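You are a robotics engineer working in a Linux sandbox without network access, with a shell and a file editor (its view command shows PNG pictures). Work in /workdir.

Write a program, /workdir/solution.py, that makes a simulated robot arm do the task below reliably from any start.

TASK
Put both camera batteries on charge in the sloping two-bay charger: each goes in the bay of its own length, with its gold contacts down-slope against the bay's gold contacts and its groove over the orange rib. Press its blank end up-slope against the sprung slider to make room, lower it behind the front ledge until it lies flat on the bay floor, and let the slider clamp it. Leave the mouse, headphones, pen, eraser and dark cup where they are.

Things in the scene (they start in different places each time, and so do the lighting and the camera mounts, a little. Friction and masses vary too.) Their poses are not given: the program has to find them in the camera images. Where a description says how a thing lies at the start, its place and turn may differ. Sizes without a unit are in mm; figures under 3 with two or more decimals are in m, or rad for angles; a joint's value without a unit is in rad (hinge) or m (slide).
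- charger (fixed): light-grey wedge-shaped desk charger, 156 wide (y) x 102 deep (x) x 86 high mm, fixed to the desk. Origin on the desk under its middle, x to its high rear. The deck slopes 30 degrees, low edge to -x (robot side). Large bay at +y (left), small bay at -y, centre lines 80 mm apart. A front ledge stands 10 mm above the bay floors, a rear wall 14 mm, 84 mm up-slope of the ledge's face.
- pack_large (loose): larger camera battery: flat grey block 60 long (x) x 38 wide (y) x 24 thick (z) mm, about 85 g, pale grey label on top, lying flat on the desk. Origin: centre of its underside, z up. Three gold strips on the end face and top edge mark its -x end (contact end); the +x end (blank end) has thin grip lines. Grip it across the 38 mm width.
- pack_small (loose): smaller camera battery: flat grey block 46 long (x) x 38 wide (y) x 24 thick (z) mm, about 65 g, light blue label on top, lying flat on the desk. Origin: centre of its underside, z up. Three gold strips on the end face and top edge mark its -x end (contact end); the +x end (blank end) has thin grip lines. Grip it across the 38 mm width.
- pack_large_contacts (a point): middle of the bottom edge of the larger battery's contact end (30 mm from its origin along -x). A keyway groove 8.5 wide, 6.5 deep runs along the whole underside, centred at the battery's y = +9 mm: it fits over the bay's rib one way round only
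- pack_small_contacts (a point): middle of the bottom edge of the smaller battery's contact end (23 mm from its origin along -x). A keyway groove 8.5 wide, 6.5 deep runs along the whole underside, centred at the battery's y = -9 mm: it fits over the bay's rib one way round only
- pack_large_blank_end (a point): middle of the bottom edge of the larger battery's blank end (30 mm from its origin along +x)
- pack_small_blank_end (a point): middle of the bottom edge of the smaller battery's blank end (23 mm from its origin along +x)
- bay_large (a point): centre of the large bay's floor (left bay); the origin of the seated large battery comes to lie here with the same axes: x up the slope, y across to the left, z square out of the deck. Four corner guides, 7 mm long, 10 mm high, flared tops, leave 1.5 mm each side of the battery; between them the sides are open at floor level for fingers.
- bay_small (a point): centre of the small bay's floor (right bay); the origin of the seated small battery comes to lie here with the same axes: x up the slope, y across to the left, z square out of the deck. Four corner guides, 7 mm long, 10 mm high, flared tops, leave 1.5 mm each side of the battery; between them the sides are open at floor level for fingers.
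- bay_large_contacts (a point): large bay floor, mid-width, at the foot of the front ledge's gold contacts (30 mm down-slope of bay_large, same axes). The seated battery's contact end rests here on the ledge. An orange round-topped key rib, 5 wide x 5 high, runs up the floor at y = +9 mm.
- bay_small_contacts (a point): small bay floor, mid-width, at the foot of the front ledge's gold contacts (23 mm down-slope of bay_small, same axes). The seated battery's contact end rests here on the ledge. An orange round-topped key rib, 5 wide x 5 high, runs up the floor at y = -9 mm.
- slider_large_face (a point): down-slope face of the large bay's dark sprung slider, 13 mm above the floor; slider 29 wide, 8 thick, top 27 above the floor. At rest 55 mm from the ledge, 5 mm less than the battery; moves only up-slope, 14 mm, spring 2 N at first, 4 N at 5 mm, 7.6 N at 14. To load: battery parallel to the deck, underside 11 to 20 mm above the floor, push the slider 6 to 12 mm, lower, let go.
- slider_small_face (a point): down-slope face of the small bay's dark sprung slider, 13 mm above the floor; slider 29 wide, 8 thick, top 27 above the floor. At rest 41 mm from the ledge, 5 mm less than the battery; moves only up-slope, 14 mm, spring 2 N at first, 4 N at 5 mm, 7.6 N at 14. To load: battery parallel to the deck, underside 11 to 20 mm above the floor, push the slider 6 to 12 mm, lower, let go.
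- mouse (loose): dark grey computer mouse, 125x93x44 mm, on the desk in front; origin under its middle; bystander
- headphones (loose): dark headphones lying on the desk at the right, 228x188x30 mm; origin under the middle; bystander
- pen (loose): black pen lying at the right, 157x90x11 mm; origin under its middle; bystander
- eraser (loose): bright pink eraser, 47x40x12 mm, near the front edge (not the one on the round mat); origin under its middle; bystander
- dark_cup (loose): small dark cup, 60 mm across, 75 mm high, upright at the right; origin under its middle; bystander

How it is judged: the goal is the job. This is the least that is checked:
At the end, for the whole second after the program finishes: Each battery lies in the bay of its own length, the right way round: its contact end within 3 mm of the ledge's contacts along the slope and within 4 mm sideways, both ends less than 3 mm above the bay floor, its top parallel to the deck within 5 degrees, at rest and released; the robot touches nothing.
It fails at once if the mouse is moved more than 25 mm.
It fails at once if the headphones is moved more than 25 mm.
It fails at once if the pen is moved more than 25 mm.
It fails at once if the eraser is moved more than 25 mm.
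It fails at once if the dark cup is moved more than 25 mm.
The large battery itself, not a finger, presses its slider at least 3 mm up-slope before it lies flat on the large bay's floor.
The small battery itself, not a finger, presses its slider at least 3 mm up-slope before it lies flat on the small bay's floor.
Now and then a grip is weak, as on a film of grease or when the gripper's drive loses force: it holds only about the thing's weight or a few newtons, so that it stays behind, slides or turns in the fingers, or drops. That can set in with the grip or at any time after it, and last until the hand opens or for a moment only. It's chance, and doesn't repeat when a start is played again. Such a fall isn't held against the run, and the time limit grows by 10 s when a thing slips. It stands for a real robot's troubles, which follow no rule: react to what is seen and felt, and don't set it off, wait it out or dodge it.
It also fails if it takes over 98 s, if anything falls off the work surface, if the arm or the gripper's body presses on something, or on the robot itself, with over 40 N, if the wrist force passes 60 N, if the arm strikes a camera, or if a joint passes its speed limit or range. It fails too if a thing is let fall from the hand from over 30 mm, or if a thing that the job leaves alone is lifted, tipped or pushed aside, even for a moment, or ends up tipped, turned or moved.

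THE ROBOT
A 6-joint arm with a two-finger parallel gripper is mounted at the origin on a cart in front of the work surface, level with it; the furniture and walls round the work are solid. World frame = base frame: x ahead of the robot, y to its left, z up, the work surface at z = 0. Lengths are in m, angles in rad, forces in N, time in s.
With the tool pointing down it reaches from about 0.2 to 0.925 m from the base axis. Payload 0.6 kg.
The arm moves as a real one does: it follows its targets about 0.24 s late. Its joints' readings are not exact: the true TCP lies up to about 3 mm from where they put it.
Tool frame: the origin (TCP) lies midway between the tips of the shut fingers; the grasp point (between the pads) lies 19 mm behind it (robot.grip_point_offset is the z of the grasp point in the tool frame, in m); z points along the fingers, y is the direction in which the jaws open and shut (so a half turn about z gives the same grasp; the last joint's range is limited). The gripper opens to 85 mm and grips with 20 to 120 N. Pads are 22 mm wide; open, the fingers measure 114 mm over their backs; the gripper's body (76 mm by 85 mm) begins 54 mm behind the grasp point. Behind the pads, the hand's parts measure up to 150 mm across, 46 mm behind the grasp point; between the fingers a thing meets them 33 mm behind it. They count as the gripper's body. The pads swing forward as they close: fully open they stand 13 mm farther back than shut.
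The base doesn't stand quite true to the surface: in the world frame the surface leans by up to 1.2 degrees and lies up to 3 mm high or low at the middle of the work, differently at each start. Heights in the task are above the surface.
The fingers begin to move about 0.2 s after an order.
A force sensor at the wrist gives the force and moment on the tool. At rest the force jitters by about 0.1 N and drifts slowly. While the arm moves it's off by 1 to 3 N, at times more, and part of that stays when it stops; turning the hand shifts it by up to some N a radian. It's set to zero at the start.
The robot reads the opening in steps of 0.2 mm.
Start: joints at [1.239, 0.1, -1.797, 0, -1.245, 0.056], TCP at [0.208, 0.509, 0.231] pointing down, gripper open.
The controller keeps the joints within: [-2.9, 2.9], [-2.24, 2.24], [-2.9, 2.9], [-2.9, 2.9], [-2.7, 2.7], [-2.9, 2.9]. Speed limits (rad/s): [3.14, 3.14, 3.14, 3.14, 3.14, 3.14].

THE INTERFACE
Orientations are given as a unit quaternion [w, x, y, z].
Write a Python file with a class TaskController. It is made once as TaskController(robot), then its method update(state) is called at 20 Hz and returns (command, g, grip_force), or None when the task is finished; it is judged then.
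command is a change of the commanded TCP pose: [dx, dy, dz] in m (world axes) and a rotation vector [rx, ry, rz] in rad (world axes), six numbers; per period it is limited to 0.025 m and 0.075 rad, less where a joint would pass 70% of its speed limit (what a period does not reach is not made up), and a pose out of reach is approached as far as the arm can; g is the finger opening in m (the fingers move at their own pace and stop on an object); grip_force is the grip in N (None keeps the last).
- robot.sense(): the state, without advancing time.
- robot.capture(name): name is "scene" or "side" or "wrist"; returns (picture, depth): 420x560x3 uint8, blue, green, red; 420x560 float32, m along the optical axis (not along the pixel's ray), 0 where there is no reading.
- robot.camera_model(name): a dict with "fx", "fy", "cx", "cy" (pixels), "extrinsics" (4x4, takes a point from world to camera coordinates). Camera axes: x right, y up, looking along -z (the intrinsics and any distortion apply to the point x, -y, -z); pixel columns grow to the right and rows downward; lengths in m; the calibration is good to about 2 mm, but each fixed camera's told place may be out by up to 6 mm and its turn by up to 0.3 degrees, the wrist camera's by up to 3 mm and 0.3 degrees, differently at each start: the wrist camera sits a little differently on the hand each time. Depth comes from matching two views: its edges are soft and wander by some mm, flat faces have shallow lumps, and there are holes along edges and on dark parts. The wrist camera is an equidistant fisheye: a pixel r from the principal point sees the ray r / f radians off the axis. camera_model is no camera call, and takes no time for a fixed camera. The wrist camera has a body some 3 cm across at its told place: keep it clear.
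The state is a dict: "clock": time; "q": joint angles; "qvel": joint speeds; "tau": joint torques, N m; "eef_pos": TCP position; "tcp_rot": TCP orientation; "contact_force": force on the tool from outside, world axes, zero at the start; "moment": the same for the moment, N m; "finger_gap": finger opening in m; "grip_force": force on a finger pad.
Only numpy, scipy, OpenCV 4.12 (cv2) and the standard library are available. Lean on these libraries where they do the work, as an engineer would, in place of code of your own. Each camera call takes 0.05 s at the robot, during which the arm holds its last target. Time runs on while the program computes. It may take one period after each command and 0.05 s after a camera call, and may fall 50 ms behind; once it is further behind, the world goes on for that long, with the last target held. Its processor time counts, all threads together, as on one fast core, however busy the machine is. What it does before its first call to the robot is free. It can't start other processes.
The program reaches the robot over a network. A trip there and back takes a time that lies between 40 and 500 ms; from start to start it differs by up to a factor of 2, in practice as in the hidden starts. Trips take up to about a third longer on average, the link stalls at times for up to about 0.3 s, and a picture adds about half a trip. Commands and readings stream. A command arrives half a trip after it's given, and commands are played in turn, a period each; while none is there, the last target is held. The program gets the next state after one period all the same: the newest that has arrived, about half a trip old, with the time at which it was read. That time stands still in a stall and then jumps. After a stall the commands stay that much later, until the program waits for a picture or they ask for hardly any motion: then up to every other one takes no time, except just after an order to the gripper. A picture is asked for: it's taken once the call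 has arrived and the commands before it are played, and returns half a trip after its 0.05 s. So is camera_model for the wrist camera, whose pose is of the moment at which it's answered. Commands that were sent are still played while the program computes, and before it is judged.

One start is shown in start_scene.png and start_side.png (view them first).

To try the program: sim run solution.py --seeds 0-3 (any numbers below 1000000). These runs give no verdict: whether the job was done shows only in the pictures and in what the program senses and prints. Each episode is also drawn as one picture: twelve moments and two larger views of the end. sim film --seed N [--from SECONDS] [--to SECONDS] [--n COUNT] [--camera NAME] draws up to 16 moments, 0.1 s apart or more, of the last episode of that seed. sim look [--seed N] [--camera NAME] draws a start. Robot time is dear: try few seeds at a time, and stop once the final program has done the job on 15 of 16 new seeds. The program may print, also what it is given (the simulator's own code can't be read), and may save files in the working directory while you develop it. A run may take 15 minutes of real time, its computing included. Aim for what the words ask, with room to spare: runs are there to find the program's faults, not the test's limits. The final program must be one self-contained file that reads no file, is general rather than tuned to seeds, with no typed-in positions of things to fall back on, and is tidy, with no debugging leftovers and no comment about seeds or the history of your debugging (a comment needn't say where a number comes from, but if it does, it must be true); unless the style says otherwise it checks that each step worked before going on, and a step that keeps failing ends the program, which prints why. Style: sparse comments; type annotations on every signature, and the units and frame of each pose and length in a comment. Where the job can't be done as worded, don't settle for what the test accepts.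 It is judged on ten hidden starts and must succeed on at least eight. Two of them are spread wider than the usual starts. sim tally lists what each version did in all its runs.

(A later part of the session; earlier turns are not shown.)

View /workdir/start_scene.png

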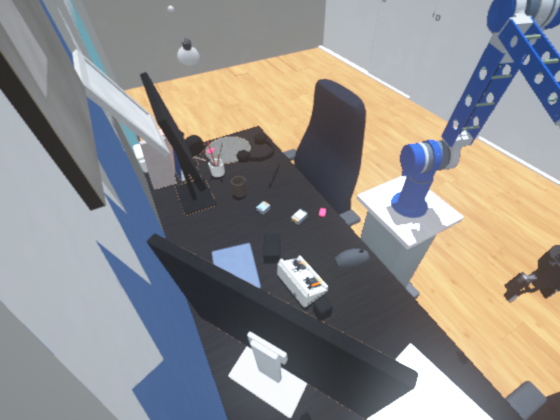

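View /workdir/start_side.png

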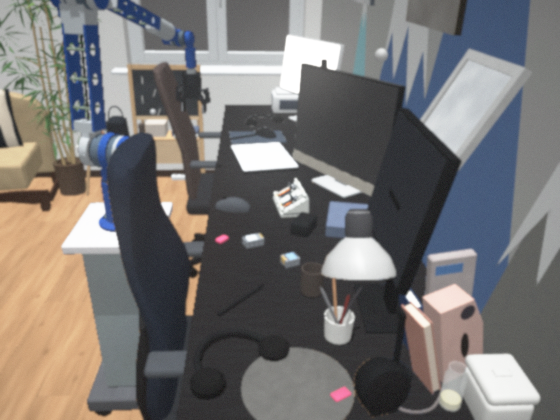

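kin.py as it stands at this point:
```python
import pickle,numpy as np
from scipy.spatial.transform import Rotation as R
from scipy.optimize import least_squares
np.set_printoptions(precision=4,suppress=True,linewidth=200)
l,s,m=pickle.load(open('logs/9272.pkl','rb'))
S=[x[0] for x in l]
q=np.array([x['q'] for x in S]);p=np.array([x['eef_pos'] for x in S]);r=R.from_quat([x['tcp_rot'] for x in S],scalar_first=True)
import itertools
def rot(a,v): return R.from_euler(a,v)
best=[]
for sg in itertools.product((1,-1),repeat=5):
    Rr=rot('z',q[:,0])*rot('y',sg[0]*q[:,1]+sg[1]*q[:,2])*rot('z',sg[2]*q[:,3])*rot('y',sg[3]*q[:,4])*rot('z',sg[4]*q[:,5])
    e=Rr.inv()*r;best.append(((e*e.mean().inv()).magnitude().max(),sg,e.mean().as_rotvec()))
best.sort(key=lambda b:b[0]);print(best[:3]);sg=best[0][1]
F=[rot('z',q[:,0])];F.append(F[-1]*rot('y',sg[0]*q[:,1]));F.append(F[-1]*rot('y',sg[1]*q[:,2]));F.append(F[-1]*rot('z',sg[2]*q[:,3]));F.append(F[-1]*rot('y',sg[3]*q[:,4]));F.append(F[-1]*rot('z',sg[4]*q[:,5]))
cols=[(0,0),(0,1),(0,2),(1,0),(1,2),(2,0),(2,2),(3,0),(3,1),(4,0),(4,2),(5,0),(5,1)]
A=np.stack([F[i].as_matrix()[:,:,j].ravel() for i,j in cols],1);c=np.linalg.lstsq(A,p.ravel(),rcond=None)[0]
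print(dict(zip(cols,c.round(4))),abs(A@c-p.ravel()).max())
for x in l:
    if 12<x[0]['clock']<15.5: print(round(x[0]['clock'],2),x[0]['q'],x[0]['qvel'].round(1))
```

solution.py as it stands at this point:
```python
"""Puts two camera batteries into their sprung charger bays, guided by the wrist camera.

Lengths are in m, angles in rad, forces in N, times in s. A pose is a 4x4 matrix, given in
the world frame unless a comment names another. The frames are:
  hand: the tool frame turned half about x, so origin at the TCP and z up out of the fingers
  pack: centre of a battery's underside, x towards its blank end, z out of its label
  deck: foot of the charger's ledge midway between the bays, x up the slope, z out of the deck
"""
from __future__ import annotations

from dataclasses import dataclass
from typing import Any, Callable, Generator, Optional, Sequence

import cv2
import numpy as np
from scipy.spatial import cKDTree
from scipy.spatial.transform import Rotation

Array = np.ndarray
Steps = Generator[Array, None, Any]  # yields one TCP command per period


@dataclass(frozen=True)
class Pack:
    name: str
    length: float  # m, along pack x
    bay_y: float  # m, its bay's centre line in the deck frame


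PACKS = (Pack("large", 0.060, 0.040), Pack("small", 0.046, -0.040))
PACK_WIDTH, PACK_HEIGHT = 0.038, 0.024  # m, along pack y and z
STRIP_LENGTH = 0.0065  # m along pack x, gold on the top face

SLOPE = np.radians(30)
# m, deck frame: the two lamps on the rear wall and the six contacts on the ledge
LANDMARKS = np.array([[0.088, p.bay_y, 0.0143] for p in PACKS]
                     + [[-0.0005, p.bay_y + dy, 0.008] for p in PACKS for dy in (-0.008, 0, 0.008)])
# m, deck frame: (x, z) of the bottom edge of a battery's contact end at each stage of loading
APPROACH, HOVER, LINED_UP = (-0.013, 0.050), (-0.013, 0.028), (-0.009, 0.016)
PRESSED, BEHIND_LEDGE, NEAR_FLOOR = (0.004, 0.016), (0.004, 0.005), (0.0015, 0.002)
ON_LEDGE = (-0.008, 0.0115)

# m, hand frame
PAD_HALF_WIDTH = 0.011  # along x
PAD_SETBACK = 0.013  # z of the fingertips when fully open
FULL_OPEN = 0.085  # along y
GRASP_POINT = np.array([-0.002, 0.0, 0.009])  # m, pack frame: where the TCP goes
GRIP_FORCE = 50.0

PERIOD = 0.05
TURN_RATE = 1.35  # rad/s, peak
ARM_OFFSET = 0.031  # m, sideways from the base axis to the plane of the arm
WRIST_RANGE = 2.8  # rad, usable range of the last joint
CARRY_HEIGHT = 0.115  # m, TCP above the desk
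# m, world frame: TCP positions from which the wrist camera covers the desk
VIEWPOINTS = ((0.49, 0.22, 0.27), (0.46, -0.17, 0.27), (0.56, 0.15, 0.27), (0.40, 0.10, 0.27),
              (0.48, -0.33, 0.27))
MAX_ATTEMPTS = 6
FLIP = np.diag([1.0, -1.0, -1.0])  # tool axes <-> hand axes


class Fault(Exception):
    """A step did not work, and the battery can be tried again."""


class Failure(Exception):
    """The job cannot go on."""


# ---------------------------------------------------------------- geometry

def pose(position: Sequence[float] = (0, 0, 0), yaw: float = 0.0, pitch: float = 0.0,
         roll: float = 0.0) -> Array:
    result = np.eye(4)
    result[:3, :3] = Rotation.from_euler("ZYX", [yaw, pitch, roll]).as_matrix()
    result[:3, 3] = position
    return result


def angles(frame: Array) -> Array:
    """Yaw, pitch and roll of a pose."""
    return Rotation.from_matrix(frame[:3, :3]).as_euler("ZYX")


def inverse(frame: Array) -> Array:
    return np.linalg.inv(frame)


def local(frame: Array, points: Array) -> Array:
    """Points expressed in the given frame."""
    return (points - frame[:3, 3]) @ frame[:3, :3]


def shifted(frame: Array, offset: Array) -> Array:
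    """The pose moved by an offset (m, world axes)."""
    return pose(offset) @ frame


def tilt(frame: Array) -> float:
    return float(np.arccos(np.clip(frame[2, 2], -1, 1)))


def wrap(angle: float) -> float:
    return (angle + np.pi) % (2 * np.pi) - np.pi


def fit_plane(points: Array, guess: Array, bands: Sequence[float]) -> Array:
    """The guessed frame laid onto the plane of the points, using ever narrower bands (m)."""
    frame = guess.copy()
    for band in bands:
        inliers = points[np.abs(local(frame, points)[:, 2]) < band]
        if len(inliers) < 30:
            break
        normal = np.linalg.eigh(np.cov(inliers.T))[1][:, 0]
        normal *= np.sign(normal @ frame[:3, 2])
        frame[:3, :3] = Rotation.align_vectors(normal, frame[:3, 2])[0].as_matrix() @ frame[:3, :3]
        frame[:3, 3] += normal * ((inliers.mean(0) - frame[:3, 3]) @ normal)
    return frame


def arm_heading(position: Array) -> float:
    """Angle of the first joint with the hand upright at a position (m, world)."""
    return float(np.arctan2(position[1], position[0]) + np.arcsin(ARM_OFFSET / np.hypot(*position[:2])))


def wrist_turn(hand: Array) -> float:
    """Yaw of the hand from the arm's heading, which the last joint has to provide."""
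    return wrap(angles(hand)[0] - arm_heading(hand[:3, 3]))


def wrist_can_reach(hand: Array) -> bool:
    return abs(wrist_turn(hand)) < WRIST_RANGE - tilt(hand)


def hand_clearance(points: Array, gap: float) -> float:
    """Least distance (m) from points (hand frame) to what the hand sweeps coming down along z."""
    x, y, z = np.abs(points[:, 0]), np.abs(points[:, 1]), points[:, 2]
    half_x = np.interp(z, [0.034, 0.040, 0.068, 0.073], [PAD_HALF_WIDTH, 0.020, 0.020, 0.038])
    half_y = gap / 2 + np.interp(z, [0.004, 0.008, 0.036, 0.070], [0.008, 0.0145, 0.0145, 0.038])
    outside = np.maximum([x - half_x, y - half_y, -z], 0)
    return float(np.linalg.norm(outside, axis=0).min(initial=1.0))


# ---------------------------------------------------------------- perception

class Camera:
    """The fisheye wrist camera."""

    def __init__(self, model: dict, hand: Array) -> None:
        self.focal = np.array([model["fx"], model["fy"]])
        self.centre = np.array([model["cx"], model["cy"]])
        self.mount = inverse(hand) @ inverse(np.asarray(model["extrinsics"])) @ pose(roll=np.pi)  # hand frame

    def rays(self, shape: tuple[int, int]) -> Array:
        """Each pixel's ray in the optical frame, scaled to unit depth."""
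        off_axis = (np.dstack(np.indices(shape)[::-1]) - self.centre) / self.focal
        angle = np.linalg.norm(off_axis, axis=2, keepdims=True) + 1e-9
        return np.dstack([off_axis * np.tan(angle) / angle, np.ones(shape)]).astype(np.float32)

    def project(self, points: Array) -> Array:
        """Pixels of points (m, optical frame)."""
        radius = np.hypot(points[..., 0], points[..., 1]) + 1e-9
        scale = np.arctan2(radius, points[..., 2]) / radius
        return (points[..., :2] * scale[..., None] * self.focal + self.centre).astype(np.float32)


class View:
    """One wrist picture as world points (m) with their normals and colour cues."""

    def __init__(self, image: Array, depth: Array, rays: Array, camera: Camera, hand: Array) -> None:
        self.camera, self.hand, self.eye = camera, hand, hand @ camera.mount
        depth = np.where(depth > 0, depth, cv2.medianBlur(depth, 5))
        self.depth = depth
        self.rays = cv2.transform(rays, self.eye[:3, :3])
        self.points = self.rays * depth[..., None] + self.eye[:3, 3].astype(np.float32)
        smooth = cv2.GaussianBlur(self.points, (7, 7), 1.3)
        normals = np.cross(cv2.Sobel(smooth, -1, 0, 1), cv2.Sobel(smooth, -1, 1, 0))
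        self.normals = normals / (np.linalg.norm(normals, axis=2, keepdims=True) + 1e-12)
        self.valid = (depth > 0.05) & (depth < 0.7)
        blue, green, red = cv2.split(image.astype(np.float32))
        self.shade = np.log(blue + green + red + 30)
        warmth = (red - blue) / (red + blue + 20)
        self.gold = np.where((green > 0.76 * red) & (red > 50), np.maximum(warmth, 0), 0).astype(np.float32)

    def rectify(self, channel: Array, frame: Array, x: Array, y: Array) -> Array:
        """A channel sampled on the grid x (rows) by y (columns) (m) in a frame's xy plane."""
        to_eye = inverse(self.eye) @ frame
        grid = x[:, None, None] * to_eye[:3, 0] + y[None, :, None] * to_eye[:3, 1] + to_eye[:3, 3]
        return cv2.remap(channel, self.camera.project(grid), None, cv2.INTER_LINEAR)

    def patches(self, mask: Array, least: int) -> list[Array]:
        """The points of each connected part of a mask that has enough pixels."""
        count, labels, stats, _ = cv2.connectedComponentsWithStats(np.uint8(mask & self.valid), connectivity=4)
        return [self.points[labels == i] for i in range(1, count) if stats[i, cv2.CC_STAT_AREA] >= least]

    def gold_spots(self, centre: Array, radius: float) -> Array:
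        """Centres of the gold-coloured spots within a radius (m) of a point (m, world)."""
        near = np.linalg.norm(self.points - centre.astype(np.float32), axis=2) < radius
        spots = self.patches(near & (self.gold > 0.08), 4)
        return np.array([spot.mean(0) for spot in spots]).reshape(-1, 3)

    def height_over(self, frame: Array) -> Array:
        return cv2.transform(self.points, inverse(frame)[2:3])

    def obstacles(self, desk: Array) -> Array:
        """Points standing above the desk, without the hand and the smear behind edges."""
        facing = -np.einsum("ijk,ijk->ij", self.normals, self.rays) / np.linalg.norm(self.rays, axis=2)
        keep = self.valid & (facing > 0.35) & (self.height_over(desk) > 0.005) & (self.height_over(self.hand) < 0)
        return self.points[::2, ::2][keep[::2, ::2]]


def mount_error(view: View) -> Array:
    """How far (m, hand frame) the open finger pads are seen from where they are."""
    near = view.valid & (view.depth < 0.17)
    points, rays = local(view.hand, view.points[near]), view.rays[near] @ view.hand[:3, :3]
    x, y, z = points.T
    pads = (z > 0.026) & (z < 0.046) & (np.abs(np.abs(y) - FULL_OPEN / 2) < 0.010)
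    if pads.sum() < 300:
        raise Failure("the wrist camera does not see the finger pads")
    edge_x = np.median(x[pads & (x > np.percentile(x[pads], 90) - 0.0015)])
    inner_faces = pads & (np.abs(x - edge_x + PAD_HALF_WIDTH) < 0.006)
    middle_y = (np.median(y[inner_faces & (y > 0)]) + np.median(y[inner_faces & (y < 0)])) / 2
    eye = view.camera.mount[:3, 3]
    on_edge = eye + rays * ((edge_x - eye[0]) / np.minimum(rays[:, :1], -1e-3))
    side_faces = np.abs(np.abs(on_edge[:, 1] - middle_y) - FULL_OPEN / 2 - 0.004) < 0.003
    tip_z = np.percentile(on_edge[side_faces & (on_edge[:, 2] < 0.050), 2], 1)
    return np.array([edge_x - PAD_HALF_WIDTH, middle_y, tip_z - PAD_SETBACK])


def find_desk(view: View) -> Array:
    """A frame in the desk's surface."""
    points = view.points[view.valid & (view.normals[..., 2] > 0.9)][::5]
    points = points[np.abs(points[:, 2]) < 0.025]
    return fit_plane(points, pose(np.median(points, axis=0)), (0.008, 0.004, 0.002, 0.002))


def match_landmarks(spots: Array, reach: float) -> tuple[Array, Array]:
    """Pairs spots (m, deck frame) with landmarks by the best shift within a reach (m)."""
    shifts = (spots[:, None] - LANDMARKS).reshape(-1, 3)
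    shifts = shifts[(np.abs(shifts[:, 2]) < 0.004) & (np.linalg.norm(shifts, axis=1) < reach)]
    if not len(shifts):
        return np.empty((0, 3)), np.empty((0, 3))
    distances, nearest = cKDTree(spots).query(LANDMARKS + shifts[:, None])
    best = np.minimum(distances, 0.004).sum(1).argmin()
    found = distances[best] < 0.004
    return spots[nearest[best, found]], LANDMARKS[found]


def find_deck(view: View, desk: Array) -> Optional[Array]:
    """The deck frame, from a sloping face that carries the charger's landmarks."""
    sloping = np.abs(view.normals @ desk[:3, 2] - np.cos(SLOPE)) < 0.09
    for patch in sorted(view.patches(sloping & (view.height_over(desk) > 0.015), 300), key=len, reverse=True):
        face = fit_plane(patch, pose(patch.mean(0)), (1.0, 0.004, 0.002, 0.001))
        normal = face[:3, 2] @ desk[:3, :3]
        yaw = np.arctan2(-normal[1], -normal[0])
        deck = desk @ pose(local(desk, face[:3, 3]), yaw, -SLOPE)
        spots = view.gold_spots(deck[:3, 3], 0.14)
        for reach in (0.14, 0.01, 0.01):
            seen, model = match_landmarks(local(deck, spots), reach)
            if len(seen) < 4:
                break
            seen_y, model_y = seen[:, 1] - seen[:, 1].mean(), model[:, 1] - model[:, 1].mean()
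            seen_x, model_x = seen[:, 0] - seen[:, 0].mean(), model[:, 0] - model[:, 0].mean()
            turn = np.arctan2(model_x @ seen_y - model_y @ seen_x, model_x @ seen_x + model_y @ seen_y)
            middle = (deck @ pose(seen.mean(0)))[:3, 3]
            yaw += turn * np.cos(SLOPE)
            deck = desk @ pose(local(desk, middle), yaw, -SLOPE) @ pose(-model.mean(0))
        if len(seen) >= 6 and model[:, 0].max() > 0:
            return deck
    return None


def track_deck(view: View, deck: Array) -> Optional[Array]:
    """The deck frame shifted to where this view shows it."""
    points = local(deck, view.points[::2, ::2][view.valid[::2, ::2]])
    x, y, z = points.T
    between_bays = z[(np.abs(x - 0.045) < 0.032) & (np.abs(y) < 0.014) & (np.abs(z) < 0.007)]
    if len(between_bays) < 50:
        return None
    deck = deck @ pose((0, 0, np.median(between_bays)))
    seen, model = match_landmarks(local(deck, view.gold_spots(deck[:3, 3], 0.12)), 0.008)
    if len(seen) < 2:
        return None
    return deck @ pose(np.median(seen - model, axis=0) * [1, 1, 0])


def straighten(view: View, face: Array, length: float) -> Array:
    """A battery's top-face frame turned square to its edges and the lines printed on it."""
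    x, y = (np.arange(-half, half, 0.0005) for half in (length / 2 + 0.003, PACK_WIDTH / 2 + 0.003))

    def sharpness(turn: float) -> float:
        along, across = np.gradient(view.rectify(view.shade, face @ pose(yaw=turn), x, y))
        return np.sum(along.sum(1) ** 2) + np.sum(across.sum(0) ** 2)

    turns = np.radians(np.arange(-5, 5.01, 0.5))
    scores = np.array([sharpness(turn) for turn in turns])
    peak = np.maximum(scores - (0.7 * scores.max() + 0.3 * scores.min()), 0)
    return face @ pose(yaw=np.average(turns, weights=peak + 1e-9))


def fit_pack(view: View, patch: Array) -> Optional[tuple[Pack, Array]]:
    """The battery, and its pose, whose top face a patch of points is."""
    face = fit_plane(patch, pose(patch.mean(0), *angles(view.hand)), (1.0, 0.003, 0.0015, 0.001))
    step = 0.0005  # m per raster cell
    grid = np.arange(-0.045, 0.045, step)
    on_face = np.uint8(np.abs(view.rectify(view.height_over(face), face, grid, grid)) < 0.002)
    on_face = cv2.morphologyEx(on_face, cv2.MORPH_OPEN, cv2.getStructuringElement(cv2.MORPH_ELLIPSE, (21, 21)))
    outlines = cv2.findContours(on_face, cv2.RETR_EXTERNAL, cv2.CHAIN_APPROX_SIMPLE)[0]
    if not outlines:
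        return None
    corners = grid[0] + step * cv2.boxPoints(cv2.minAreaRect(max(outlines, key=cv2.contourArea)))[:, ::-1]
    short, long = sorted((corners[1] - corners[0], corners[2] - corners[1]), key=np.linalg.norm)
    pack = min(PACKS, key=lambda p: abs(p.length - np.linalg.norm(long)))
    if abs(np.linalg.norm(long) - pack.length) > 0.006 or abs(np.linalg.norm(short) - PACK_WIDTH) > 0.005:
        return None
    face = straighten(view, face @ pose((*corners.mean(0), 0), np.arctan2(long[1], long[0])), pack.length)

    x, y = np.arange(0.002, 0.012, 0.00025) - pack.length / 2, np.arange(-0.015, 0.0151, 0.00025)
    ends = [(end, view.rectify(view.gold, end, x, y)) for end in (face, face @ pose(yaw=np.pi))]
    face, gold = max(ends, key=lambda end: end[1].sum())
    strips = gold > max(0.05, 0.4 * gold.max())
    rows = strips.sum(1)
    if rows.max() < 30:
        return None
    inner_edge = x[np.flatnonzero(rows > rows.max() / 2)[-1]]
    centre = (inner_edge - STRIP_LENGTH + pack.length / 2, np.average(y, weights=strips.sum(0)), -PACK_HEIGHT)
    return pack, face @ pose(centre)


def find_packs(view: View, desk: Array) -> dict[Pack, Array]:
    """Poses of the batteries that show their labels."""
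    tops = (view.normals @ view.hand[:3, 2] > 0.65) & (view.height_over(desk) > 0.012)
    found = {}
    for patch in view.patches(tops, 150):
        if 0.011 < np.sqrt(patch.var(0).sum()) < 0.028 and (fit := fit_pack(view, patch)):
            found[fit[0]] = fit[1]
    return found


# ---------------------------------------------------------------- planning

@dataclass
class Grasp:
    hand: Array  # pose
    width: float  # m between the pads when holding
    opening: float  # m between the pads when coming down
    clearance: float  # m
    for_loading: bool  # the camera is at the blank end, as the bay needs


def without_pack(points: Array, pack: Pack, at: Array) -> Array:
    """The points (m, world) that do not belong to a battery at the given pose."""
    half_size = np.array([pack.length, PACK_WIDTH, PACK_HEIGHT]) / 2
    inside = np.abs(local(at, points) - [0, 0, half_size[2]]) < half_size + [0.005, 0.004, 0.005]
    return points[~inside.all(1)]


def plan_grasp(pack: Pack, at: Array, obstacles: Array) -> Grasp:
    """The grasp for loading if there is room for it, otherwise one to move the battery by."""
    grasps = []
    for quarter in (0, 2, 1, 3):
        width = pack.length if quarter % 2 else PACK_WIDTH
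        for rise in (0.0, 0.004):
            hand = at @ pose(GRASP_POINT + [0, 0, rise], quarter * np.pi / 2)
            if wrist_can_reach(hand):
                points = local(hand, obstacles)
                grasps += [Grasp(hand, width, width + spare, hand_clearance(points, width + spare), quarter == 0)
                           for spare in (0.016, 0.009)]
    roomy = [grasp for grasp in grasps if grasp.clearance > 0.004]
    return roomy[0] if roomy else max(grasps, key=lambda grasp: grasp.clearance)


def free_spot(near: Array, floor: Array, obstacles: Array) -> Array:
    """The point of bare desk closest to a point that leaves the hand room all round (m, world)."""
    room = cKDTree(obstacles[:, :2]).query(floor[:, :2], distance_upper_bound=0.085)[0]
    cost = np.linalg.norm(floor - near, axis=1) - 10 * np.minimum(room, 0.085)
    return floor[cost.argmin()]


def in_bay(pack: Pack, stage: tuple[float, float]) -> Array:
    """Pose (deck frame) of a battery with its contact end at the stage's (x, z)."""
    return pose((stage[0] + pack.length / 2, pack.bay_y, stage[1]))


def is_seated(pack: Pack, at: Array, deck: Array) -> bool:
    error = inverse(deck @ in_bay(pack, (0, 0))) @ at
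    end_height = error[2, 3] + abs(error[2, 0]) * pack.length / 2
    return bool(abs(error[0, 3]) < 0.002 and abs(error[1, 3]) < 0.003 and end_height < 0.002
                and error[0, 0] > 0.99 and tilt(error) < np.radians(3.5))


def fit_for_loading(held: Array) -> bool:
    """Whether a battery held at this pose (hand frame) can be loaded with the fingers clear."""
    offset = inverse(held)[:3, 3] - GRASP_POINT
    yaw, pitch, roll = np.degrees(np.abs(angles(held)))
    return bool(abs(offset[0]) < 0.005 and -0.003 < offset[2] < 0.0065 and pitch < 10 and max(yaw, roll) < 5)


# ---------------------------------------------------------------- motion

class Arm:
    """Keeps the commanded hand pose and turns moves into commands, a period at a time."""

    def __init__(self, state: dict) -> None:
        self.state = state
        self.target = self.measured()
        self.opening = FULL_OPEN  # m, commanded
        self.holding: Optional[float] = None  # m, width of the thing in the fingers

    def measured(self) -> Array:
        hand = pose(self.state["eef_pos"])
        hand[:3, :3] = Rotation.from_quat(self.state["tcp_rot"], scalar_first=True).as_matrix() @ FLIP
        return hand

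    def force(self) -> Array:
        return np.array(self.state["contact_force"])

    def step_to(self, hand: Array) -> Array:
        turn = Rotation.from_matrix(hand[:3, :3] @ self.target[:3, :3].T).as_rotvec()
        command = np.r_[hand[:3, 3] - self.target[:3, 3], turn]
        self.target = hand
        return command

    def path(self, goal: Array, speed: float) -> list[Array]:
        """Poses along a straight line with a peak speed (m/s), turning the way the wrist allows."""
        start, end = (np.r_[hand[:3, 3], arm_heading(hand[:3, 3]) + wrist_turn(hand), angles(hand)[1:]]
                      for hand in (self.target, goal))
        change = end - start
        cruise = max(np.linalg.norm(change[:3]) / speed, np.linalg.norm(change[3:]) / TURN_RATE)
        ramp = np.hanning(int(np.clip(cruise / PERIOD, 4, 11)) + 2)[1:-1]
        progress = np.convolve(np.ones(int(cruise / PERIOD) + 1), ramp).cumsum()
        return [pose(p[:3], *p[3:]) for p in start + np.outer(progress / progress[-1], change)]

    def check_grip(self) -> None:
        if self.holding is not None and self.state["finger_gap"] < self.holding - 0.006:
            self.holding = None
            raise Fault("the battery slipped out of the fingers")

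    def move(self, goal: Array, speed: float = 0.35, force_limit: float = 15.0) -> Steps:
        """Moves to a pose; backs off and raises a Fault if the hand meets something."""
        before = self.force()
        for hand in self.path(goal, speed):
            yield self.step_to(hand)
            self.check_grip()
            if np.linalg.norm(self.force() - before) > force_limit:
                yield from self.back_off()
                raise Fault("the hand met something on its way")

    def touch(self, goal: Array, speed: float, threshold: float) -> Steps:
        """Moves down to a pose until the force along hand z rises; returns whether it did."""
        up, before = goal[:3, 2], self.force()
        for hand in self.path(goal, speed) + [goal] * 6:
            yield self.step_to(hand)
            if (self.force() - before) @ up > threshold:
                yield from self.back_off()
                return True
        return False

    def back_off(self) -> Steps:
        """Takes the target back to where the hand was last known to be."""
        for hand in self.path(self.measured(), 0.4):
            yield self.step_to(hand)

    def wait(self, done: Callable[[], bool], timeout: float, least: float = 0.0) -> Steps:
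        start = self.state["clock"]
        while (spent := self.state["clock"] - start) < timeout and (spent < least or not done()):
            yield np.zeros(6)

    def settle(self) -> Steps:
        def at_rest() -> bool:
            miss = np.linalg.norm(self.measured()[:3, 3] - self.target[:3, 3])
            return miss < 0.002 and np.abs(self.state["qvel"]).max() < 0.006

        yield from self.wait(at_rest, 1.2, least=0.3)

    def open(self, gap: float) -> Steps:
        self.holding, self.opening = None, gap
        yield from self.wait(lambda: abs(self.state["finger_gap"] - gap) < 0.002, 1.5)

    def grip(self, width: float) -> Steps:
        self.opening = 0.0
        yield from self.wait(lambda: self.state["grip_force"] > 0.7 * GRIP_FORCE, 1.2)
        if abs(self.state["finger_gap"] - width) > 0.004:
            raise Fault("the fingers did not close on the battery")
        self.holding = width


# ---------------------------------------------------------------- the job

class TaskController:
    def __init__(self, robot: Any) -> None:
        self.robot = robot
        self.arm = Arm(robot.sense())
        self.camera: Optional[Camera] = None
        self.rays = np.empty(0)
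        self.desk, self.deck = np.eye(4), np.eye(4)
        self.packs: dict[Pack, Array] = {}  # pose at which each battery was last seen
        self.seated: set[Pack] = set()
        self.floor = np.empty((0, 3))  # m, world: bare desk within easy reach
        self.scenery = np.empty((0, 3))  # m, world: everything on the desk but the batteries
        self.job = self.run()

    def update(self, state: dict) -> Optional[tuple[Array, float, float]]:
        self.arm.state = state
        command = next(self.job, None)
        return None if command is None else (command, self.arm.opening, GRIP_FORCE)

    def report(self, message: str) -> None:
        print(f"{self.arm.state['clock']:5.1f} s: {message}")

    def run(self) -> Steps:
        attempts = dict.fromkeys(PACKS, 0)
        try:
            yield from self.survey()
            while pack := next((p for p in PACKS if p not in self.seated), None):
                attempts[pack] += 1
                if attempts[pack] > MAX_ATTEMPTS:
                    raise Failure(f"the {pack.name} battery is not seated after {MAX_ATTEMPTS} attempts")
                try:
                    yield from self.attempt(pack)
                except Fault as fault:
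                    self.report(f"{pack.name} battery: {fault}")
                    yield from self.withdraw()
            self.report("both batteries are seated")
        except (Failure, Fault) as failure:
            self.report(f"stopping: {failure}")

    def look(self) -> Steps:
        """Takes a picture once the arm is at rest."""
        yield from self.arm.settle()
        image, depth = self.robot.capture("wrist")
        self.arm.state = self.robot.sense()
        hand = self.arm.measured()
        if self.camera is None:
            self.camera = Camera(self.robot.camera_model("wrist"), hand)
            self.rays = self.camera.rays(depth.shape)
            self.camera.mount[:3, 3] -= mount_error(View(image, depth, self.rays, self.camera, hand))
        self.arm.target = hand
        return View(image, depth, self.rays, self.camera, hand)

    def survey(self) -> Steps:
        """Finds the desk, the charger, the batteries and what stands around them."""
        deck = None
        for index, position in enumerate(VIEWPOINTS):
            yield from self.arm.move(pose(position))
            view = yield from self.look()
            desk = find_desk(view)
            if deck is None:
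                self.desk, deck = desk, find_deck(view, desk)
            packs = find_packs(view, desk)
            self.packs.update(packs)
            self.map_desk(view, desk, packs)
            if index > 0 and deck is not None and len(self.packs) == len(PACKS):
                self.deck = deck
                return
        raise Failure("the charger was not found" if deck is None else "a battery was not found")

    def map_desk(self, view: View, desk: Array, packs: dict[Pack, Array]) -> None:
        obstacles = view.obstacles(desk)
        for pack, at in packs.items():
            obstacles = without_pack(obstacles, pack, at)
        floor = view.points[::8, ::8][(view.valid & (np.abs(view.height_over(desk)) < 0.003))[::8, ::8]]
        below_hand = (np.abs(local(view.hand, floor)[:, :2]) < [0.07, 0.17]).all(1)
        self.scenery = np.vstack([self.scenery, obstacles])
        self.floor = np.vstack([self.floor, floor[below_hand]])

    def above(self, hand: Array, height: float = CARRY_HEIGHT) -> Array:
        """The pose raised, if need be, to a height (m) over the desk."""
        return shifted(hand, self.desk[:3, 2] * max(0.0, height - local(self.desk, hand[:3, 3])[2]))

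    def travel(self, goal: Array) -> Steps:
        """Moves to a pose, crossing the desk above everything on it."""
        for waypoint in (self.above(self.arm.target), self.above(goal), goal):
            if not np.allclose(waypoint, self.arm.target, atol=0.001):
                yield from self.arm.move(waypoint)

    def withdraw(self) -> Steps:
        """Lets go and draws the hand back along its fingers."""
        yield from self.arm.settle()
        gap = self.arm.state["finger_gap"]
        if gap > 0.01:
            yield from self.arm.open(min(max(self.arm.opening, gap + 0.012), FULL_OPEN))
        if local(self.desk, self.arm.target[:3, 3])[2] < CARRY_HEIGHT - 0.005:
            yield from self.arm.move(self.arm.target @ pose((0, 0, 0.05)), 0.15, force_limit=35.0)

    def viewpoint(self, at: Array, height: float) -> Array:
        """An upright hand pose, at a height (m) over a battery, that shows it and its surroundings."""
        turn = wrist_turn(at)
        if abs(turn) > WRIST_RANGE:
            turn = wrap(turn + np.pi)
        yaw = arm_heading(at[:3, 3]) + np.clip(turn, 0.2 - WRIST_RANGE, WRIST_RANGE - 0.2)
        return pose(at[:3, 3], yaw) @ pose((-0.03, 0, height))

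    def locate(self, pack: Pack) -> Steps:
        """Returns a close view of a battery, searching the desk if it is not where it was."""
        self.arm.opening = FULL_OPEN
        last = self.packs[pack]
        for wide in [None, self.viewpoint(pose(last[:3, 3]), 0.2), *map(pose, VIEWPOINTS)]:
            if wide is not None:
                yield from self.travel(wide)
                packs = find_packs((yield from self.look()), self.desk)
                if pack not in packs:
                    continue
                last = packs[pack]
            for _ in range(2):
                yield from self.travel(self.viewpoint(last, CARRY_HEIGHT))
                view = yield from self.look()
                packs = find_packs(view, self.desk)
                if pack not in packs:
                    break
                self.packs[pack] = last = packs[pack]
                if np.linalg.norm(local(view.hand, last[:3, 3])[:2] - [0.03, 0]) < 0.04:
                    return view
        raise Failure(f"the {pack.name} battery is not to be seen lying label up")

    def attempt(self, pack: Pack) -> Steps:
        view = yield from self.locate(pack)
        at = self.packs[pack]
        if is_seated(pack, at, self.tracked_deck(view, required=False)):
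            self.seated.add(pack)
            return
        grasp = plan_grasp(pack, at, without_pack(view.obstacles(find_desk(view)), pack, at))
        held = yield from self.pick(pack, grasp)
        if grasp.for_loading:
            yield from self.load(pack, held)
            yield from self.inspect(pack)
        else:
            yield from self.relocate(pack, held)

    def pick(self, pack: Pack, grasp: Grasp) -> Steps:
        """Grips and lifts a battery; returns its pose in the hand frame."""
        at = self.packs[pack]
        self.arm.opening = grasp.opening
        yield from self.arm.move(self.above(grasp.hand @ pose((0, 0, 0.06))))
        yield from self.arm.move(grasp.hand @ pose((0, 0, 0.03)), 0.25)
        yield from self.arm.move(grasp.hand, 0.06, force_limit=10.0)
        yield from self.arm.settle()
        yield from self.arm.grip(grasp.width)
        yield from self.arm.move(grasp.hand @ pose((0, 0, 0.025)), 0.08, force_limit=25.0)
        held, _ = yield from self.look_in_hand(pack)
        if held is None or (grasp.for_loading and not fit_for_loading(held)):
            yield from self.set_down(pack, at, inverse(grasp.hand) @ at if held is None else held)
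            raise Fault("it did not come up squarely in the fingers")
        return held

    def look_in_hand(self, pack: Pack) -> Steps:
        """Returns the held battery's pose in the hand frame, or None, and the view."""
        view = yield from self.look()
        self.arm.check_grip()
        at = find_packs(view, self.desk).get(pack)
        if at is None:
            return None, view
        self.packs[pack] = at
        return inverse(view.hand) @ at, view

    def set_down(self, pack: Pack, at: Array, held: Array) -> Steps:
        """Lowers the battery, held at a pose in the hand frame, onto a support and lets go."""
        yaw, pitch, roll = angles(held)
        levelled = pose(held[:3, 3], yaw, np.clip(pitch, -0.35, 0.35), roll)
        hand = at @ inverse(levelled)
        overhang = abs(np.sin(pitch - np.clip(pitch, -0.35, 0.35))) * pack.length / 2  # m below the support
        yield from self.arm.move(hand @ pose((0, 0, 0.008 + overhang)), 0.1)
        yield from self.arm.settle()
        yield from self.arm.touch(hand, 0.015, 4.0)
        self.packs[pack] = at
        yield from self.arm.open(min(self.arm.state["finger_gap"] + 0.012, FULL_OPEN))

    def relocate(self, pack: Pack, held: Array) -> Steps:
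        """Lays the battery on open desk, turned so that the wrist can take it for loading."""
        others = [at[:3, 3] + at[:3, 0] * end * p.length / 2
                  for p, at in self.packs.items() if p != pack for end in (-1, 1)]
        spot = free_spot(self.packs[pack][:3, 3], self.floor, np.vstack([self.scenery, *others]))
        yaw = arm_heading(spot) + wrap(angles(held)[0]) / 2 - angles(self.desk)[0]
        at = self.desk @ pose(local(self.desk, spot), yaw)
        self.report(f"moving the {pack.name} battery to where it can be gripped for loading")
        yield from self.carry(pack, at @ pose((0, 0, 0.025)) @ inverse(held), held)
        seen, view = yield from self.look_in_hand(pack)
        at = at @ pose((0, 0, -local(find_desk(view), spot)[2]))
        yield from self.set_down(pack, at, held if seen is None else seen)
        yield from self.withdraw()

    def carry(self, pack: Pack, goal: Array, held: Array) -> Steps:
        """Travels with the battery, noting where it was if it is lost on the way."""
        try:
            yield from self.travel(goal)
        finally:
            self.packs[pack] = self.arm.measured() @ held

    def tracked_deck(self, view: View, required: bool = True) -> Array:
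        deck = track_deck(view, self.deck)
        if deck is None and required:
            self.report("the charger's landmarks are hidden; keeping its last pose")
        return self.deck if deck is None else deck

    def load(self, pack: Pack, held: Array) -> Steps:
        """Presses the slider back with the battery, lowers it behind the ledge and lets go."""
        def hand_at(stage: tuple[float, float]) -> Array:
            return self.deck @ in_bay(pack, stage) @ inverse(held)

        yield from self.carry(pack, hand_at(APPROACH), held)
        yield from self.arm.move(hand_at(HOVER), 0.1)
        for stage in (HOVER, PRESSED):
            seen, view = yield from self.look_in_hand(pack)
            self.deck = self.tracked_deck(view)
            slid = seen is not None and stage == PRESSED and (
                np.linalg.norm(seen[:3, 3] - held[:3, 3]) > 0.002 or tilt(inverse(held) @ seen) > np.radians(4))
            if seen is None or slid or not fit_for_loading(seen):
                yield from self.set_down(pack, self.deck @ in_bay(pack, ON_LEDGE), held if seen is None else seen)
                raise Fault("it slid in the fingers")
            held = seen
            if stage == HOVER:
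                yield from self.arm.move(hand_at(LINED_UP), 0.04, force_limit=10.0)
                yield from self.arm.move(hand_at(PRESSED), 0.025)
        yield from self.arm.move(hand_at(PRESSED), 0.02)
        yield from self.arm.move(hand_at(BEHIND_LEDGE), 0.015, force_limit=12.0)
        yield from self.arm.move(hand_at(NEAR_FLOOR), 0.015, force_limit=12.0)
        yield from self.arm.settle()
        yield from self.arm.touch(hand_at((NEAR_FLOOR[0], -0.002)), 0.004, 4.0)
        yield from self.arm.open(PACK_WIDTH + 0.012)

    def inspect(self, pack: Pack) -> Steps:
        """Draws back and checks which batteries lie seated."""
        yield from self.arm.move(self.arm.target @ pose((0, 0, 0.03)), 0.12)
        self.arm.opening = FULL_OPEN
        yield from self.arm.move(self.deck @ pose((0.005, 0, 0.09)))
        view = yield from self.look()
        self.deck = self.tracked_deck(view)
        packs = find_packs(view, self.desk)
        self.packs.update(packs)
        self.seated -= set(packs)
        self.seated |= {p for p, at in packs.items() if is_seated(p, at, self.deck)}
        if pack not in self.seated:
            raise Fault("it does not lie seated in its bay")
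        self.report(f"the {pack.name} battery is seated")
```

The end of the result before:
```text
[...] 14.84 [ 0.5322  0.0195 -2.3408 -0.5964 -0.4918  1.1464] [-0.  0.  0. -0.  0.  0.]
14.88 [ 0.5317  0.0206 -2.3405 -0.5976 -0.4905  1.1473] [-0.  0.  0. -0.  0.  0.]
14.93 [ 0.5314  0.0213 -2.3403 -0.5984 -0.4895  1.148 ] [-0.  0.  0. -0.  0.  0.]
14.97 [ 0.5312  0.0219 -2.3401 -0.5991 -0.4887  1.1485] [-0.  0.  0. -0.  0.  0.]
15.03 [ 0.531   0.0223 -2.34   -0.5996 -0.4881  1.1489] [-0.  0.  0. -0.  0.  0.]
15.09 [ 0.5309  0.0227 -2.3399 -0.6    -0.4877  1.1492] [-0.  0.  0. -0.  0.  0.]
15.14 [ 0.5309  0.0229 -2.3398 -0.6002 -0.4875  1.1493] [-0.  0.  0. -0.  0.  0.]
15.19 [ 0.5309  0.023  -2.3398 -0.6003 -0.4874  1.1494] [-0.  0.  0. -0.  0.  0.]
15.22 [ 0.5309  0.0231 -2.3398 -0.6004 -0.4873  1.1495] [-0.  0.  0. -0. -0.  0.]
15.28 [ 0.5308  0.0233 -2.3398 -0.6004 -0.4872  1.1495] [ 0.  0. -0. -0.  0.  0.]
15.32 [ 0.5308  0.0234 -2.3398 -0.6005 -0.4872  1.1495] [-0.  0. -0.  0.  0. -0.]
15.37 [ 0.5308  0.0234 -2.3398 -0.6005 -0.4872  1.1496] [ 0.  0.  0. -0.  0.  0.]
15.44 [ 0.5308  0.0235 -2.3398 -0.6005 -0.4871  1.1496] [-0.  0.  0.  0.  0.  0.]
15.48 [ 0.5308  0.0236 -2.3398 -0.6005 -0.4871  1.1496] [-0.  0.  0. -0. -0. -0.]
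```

```bash
cd /workdir; python3 - <<'E'
s=open('solution.py').read()
a=s.index('def arm_heading');b=s.index('def hand_clearance')
s=s[:a]+'''def arm_heading(position: Array) -> float:
    """Angle of the first joint with the hand upright at a position (m, world)."""
    return float(np.arctan2(position[1], position[0]) + np.arcsin(ARM_OFFSET / np.hypot(*position[:2])))


def wrist_turn(hand: Array) -> float:
    """Yaw of the hand from the arm's heading, which the last joint has to provide."""
    return wrap(angles(hand)[0] - arm_heading(hand[:3, 3]))


def twist(start: Array, end: Array) -> Array:
    """Shift (m) and rotation vector, in world axes, from one pose to another."""
    return np.r_[end[:3, 3] - start[:3, 3], Rotation.from_matrix(end[:3, :3] @ start[:3, :3].T).as_rotvec()]


def kinematics(joints: Array) -> tuple[Array, Array]:
    """The hand's pose and its Jacobian in world axes."""
    turns = Rotation.from_rotvec(JOINT_AXES * joints[:, None]).as_matrix()
    hand, axes, origins = np.eye(4), np.empty((6, 3)), np.empty((6, 3))
    for i in range(6):
        hand[:3, :3] = hand[:3, :3] @ turns[i]
        axes[i], origins[i] = hand[:3, :3] @ JOINT_AXES[i], hand[:3, 3]
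        hand[:3, 3] += hand[:3, :3] @ LINKS[i]
    hand[:3, :3] = hand[:3, :3] @ np.diag([-1.0, 1.0, -1.0])
    return hand, np.vstack([np.cross(axes, hand[:3, 3] - origins).T, axes.T])


def line(start: Array, goal: Array, fractions: Array) -> Array:
    """Poses along a straight line, turning the way round that the last joint allows."""
    first, last = (np.r_[hand[:3, 3], arm_heading(hand[:3, 3]) + wrist_turn(hand), angles(hand)[1:]]
                   for hand in (start, goal))
    points = first + np.outer(fractions, last - first)
    poses = np.tile(np.eye(4), (len(points), 1, 1))
    poses[:, :3, :3], poses[:, :3, 3] = Rotation.from_euler("ZYX", points[:, 3:]).as_matrix(), points[:, :3]
    return poses


def joint_path(joints: Array, poses: Array) -> Array:
    """Joint angles that follow closely spaced hand poses."""
    path = []
    for goal in poses:
        for _ in range(2):
            hand, jacobian = kinematics(joints)
            joints = joints + np.linalg.solve(jacobian, twist(hand, goal))
        path.append(joints)
    return np.array(path)


def reachable(hand: Array) -> bool:
    """Whether the arm reaches a pose within its joint ranges and away from the wrist's singularity."""
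    heading = arm_heading(hand[:3, 3])
    start = np.array([heading, 0.0, -2.1, 0.0, -1.04, 0.0])
    path = joint_path(start, line(kinematics(start)[0], hand, np.linspace(0.125, 1, 8)))
    return bool(np.all(np.abs(path) < JOINT_RANGE) and np.all(path[:, 4] < -0.2))


'''+s[b:]
s=s.replace('''ARM_OFFSET = 0.031  # m, sideways from the base axis to the plane of the arm
WRIST_RANGE = 2.8  # rad, usable range of the last joint
''','''JOINT_RATE = 1.95  # rad/s, peak
# each joint's axis and the link (m) that follows it, in that joint's frame
JOINT_AXES = np.array([[0, 0, 1], [0, 1, 0], [0, -1, 0], [0, 0, 1], [0, -1, 0], [0, 0, 1]], float)
LINKS = np.array([[0, 0.0109, 0.2488], [0, 0, 0.457], [0, 0, 0.5316], [0, -0.0418, 0], [0, 0, 0.3019], [0, 0, 0]])
JOINT_RANGE = np.array([2.9, 2.24, 2.9, 2.9, 2.7, 2.9]) - 0.07
ARM_OFFSET = -LINKS[:, 1].sum()  # m, sideways from the base axis to the upright hand
''')
open('solution.py','w').write(s)
E
cat > k2.py <<'E'
from solution import *
import pickle,time
np.set_printoptions(precision=2,suppress=True,linewidth=200)
l,s,m=pickle.load(open('logs/9272.pkl','rb'));st=l[300][0]
print(twist(kinematics(st['q'])[0],Arm(st).measured())*1e3)
for lean in (0,12,15):
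  for x,y in ((.38,.12),(.42,.15),(.46,.15),(.46,.3),(.6,.3)):
    o=[]
    for yaw in (-.5,0,.2,.35,.5,.65):
        h=pose((x,y,.03),yaw,-SLOPE)@pose((.01,-.04,.02),0,np.radians(lean))
        q0=np.array([arm_heading(h[:3,3]),0,-2.1,0,-1.04,0]);q=joint_path(q0,line(kinematics(q0)[0],h,np.linspace(0,1,40)))[-1]
        o.append('%.2f/%.2f/%.3f'%(q[3],q[4],np.linalg.svd(kinematics(q)[1])[1][-1]))
    print(lean,x,y,o)
t=time.process_time();reachable(h);print(time.process_time()-t)
E
python3 k2.py
```

```text
[ 0.06 -0.05  0.   -0.    0.    0.  ]
0 0.38 0.12 ['-0.83/-0.67/0.134', '-0.67/-0.34/0.070', '-0.25/-0.27/0.061', '0.19/-0.29/0.062', '0.51/-0.37/0.076', '0.68/-0.46/0.098']
0 0.42 0.15 ['-0.86/-0.65/0.149', '-0.78/-0.32/0.071', '-0.40/-0.23/0.059', '0.09/-0.24/0.063', '0.46/-0.31/0.077', '0.66/-0.40/0.099']
0 0.46 0.15 ['-0.88/-0.61/0.151', '-0.78/-0.28/0.069', '-0.33/-0.21/0.060', '0.17/-0.24/0.068', '0.51/-0.32/0.086', '0.67/-0.41/0.111']
0 0.46 0.3 ['-0.78/-0.77/0.222', '-0.91/-0.44/0.116', '-0.83/-0.31/0.082', '-0.62/-0.24/0.067', '-0.20/-0.21/0.068', '0.25/-0.25/0.083']
0 0.6 0.3 ['-0.78/-0.72/0.224', '-0.77/-0.39/0.121', '-0.56/-0.29/0.097', '-0.25/-0.26/0.096', '0.11/-0.29/0.111', '0.38/-0.35/0.131']
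12 0.38 0.12 ['-0.43/-0.68/0.168', '-0.22/-0.54/0.136', '-0.07/-0.52/0.132', '0.05/-0.52/0.135', '0.17/-0.54/0.141', '0.26/-0.57/0.151']
12 0.42 0.15 ['-0.45/-0.67/0.186', '-0.25/-0.52/0.149', '-0.10/-0.50/0.145', '0.02/-0.50/0.147', '0.14/-0.52/0.153', '0.24/-0.55/0.163']
12 0.46 0.15 ['-0.44/-0.65/0.195', '-0.23/-0.51/0.159', '-0.08/-0.49/0.156', '0.04/-0.50/0.159', '0.15/-0.52/0.167', '0.25/-0.56/0.178']
12 0.46 0.3 ['-0.45/-0.75/0.247', '-0.37/-0.58/0.192', '-0.26/-0.53/0.180', '-0.16/-0.51/0.176', '-0.05/-0.50/0.177', '0.07/-0.52/0.183']
12 0.6 0.3 ['-0.41/-0.76/0.259', '-0.28/-0.60/0.224', '-0.17/-0.57/0.219', '-0.07/-0.57/0.221', '0.03/-0.58/0.227', '0.13/-0.60/0.238']
15 0.38 0.12 ['-0.34/-0.70/0.177', '-0.16/-0.59/0.153', '-0.05/-0.58/0.151', '0.04/-0.58/0.153', '0.12/-0.59/0.159', '0.19/-0.62/0.167']
15 0.42 0.15 ['-0.35/-0.69/0.197', '-0.18/-0.58/0.169', '-0.07/-0.56/0.166', '0.02/-0.56/0.168', '0.10/-0.58/0.174', '0.18/-0.60/0.182']
15 0.46 0.15 ['-0.35/-0.67/0.208', '-0.17/-0.57/0.180', '-0.06/-0.56/0.179', '0.03/-0.56/0.182', '0.11/-0.58/0.189', '0.18/-0.61/0.198']
15 0.46 0.3 ['-0.36/-0.76/0.255', '-0.28/-0.62/0.213', '-0.19/-0.59/0.204', '-0.12/-0.57/0.202', '-0.03/-0.57/0.203', '0.05/-0.58/0.207']
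15 0.6 0.3 ['-0.33/-0.79/0.268', '-0.21/-0.66/0.248', '-0.12/-0.64/0.246', '-0.05/-0.64/0.248', '0.02/-0.65/0.254', '0.09/-0.67/0.263']
0.0020218389999999697
```

```bash
cd /workdir; python3 - <<'E'
s=open('solution.py').read()
def rep(a,b):
    global s
    assert s.count(a)==1,a
    s=s.replace(a,b)
def between(a,b,new):
    global s
    i=s.index(a);j=s.index(b,i);s=s[:i]+new+s[j:]
rep("path[:, 4] < -0.2)","path[:, 4] < -0.15)")
rep("if wrist_can_reach(hand):","if reachable(hand):")
between("    def step_to","    def check_grip",'''    def step_to(self, hand: Array) -> Array:
        command, self.target = twist(self.target, hand), hand
        return command

    def path(self, goal: Array, speed: float) -> Array:
        """A pose per period along a straight line, within a speed (m/s) and the joints' rates."""
        fractions = np.linspace(0, 1, 13)
        knots = line(self.target, goal, fractions)
        joints = joint_path(self.joints, knots)
        self.joints = joints[-1]
        step = twist(knots[0], knots[1])
        least = max(np.linalg.norm(step[:3]) / speed, np.linalg.norm(step[3:]) / TURN_RATE, 1e-4)
        times = np.r_[0, np.maximum(np.abs(np.diff(joints, axis=0)).max(1) / JOINT_RATE, least).cumsum()]
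        periods = int(times[-1] / PERIOD) + 1
        strides = np.diff(np.interp(np.linspace(0, times[-1], periods + 1), times, fractions))
        progress = np.convolve(strides, np.hanning(np.clip(periods, 4, 10) + 2)[1:-1]).cumsum()
        return line(self.target, goal, progress / progress[-1])

''')
rep("        self.joints = joints[-1]\n","")
rep("joint_path(self.joints, knots)",'joint_path(np.array(self.state["q"]), [*line(self.measured(), self.target, [0.5]), *knots])[1:]')
between("    def touch","    def wait",'''    def touch(self, goal: Array, speed: float, threshold: float) -> Steps:
        """Creeps down to a pose, stopping short if the force along hand z rises."""
        before = self.force()
        for hand in [*self.path(goal, speed), *[goal] * 8]:
            yield self.step_to(hand)
            if (self.force() - before) @ goal[:3, 2] > threshold:
                yield from self.back_off()
                return

    def back_off(self) -> Steps:
        """Takes the target back to just above where the hand was last known to be."""
        for hand in self.path(self.measured() @ pose((0, 0, 0.0005)), 0.4):
            yield self.step_to(hand)

''')
rep("        self.arm.target = hand\n        return View","        if self.arm.holding is None:\n            self.arm.target = hand\n        return View")
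rep("hand_at((NEAR_FLOOR[0], -0.002)), 0.004, 4.0)","hand_at((NEAR_FLOOR[0], -0.0006)), 0.004, 3.0)")
rep("""        if abs(turn) > WRIST_RANGE:
            turn = wrap(turn + np.pi)
        yaw = arm_heading(at[:3, 3]) + np.clip(turn, 0.2 - WRIST_RANGE, WRIST_RANGE - 0.2)
""","""        if abs(turn) > JOINT_RANGE[5]:
            turn = wrap(turn + np.pi)
        yaw = arm_heading(at[:3, 3]) + np.clip(turn, 0.2 - JOINT_RANGE[5], JOINT_RANGE[5] - 0.2)
""")
between("    def set_down","    def relocate",'''    def set_down(self, pack: Pack, at: Array, held: Optional[Array]) -> Steps:
        """Lets the battery, held at a pose in the hand frame if that is known, go just above a support."""
        if held is None:
            hand = at @ pose(GRASP_POINT + [0, 0, 0.019])
        else:
            yaw, pitch, roll = angles(held)
            levelled = np.clip(pitch, -0.25, 0.25)
            hand = at @ inverse(pose(held[:3, 3], yaw, levelled, roll))
            hand = shifted(hand, at[:3, 2] * (0.002 + abs(np.sin(pitch - levelled)) * pack.length / 2))
        yield from self.arm.move(hand, 0.05, force_limit=10.0)
        yield from self.arm.settle()
        self.packs[pack] = at
        yield from self.arm.open(min(self.arm.state["finger_gap"] + 0.012, FULL_OPEN))

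''')
rep("self.set_down(pack, at, inverse(grasp.hand) @ at if held is None else held)","self.set_down(pack, at, held)")
rep("in_bay(pack, ON_LEDGE), held if seen is None else seen)","in_bay(pack, ON_LEDGE), seen)")
rep("ON_LEDGE = (-0.008, 0.0115)","ON_LEDGE = (-0.008, 0.010)")
rep("def joint_path(joints: Array, poses: Array)","def joint_path(joints: Array, poses: Sequence[Array])")
rep("goal: Array, fractions: Array)","goal: Array, fractions: Sequence[float])")
open('solution.py','w').write(s)
E
python3 mkdev.py; sim run dev.py --seeds 1-4
```

```text
seed 1: ran (65.63 s, 1.03 s of it while the program computed)
  peaks (forces smoothed over 0.04 s; joint_speed as a share of its limit): {'wrist_N': 6.5, 'joint_speed': 0.37}
  printed:
    tag 3626
      6.0 s:    deck [0.444 0.205 0.026] [ 12.7 -28.9   0.6]
      9.9 s:    deck shift [0. 0. 0.]
      9.9 s:    pick large at [ 0.414 -0.301  0.008] yaw -161 clear 61.8 open 54 load True
     14.6 s:    held None
     16.2 s: large battery: it did not come up squarely in the fingers
     19.6 s:    deck shift [0. 0. 0.]
     19.6 s:    pick large at [ 0.413 -0.294  0.009] yaw -161 clear 68.9 open 54 load True
     24.4 s:    held None
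     26.0 s: large battery: it did not come up squarely in the fingers
     29.4 s:    deck shift [0. 0. 0.]
     29.4 s:    pick large at [ 0.414 -0.295  0.009] yaw -162 clear 68.2 open 54 load True
     34.2 s: large battery: the battery slipped out of the fingers
     36.8 s:    deck shift [0. 0. 0.]
     36.8 s:    pick large at [ 0.414 -0.295  0.008] yaw -161 clear 68.7 open 54 load True
     41.7 s:    held None
     43.2 s: large battery: it did not come up squarely in the fingers
     46.4 s:    deck shift [0. 0. 0.]
     46.4 s:    pick large at [ 0.415 -0.296  0.008] yaw -162 clear 67.7 open 54 load True
     51.2 s:    held None
     52.9 s: large battery: it did not come up squarely in the fingers
     56.2 s:    deck shift [0. 0. 0.]
     56.2 s:    pick large at [ 0.417 -0.29   0.008] yaw -161 clear 71.6 open 54 load True
     61.0 s:    held None
     62.5 s: large battery: it did not come up squarely in the fingers
     64.1 s: stopping: the large battery is not seated after 6 attempts
seed 2: ran (47.53 s, 0.97 s of it while the program computed)
  peaks (forces smoothed over 0.04 s; joint_speed as a share of its limit): {'wrist_N': 1.02, 'joint_speed': 0.57}
  printed:
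    tag 7197
      5.7 s:    deck [0.523 0.301 0.03 ] [-12.2 -29.9   1.1]
     46.1 s: stopping: the large battery is not to be seen lying label up
seed 3: ran (70.18 s, 1.37 s of it while the program computed)
  peaks (forces smoothed over 0.04 s; joint_speed as a share of its limit): {'wrist_N': 14.05, 'joint_speed': 0.61}
  printed:
    tag 7850
      5.9 s:    deck [0.562 0.293 0.027] [  2.2 -31.    0.9]
      9.2 s:    deck shift [0. 0. 0.]
      9.2 s:    pick large at [ 0.527 -0.395  0.004] yaw 111 clear 46.9 open 54 load True
     13.9 s:    held (array([-1.9,  0. ,  9.5]), array([-0.2,  0.2,  0.2]), 0.0368)
     19.3 s:    held (array([-1.9,  0.5,  9.5]), array([-0.9,  0.2,  0.1]), 0.0368)
     19.3 s:    deck shift [ 3.2 -3.3 -2. ]
     22.1 s:    held (array([-1.7,  0.7,  9.5]), array([-1.4,  0.4,  0.1]), 0.0368)
     22.1 s:    deck shift [ 0.5 -0.1  0.2]
     29.1 s:    deck shift [-1.   0.2  0.1] | large [0.3 0.8 0. ] [-1.  -0.2 -0. ]
     29.1 s: the large battery is seated
     32.1 s:    deck shift [0. 0. 0.]
     32.1 s:    pick small at [0.528 0.016 0.006] yaw 15 clear 50.8 open 54 load False
     36.8 s:    held (array([-1.7,  0. ,  9.6]), array([ 1.8e+02, -1.0e-01, -0.0e+00]), 0.0368)
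     36.8 s: moving the small battery to where it can be gripped for loading
     40.9 s:    held (array([-1.7,  0. ,  9.6]), array([-1.799e+02, -1.000e-01,  0.000e+00]), 0.0368)
     49.1 s:    deck shift [0. 0. 0.]
     49.1 s:    pick small at [ 0.514 -0.008  0.006] yaw 93 clear 46.2 open 54 load True
     54.0 s:    held (array([-1.5,  0. ,  9.7]), array([-0.2,  0.2,  0. ]), 0.0368)
     58.5 s:    held (array([-1.5,  0.2,  9.7]), array([-0.3,  0.2, -0.1]), 0.0368)
     58.5 s:    deck shift [ 0.7 -0.4 -0.2]
     61.2 s:    held (array([-1.2,  0.4,  9.7]), array([-0.8,  0.3, -0. ]), 0.0368)
     61.2 s:    deck shift [0.1 0.  0.1]
     68.6 s:    deck shift [-0.6  0.6  0.1] | large [-0.   0.7  0.1] [-0.8 -0.2 -0.1] | small [0.  1.5 0.8] [ 0.4 -0.6  0.2]
     68.6 s: the small battery is seated
     68.6 s: both batteries are seated
seed 4: ran (35.2 s, 1.02 s of it while the program computed)
  peaks (forces smoothed over 0.04 s; joint_speed as a share of its limit): {'wrist_N': 1.19, 'joint_speed': 0.34}
  printed:
    tag 9558
      5.5 s:    deck [0.57  0.241 0.027] [-11.6 -29.1  -0. ]
     33.8 s: stopping: the large battery is not to be seen lying label up
seed 1 drawn, picture: /workdir/pics/film_10_1.png
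seed 2 drawn, picture: /workdir/pics/film_10_2.png
seed 3 drawn, picture: /workdir/pics/film_10_3.png
seed 4 drawn, picture: /workdir/pics/film_10_4.png
4 run
```

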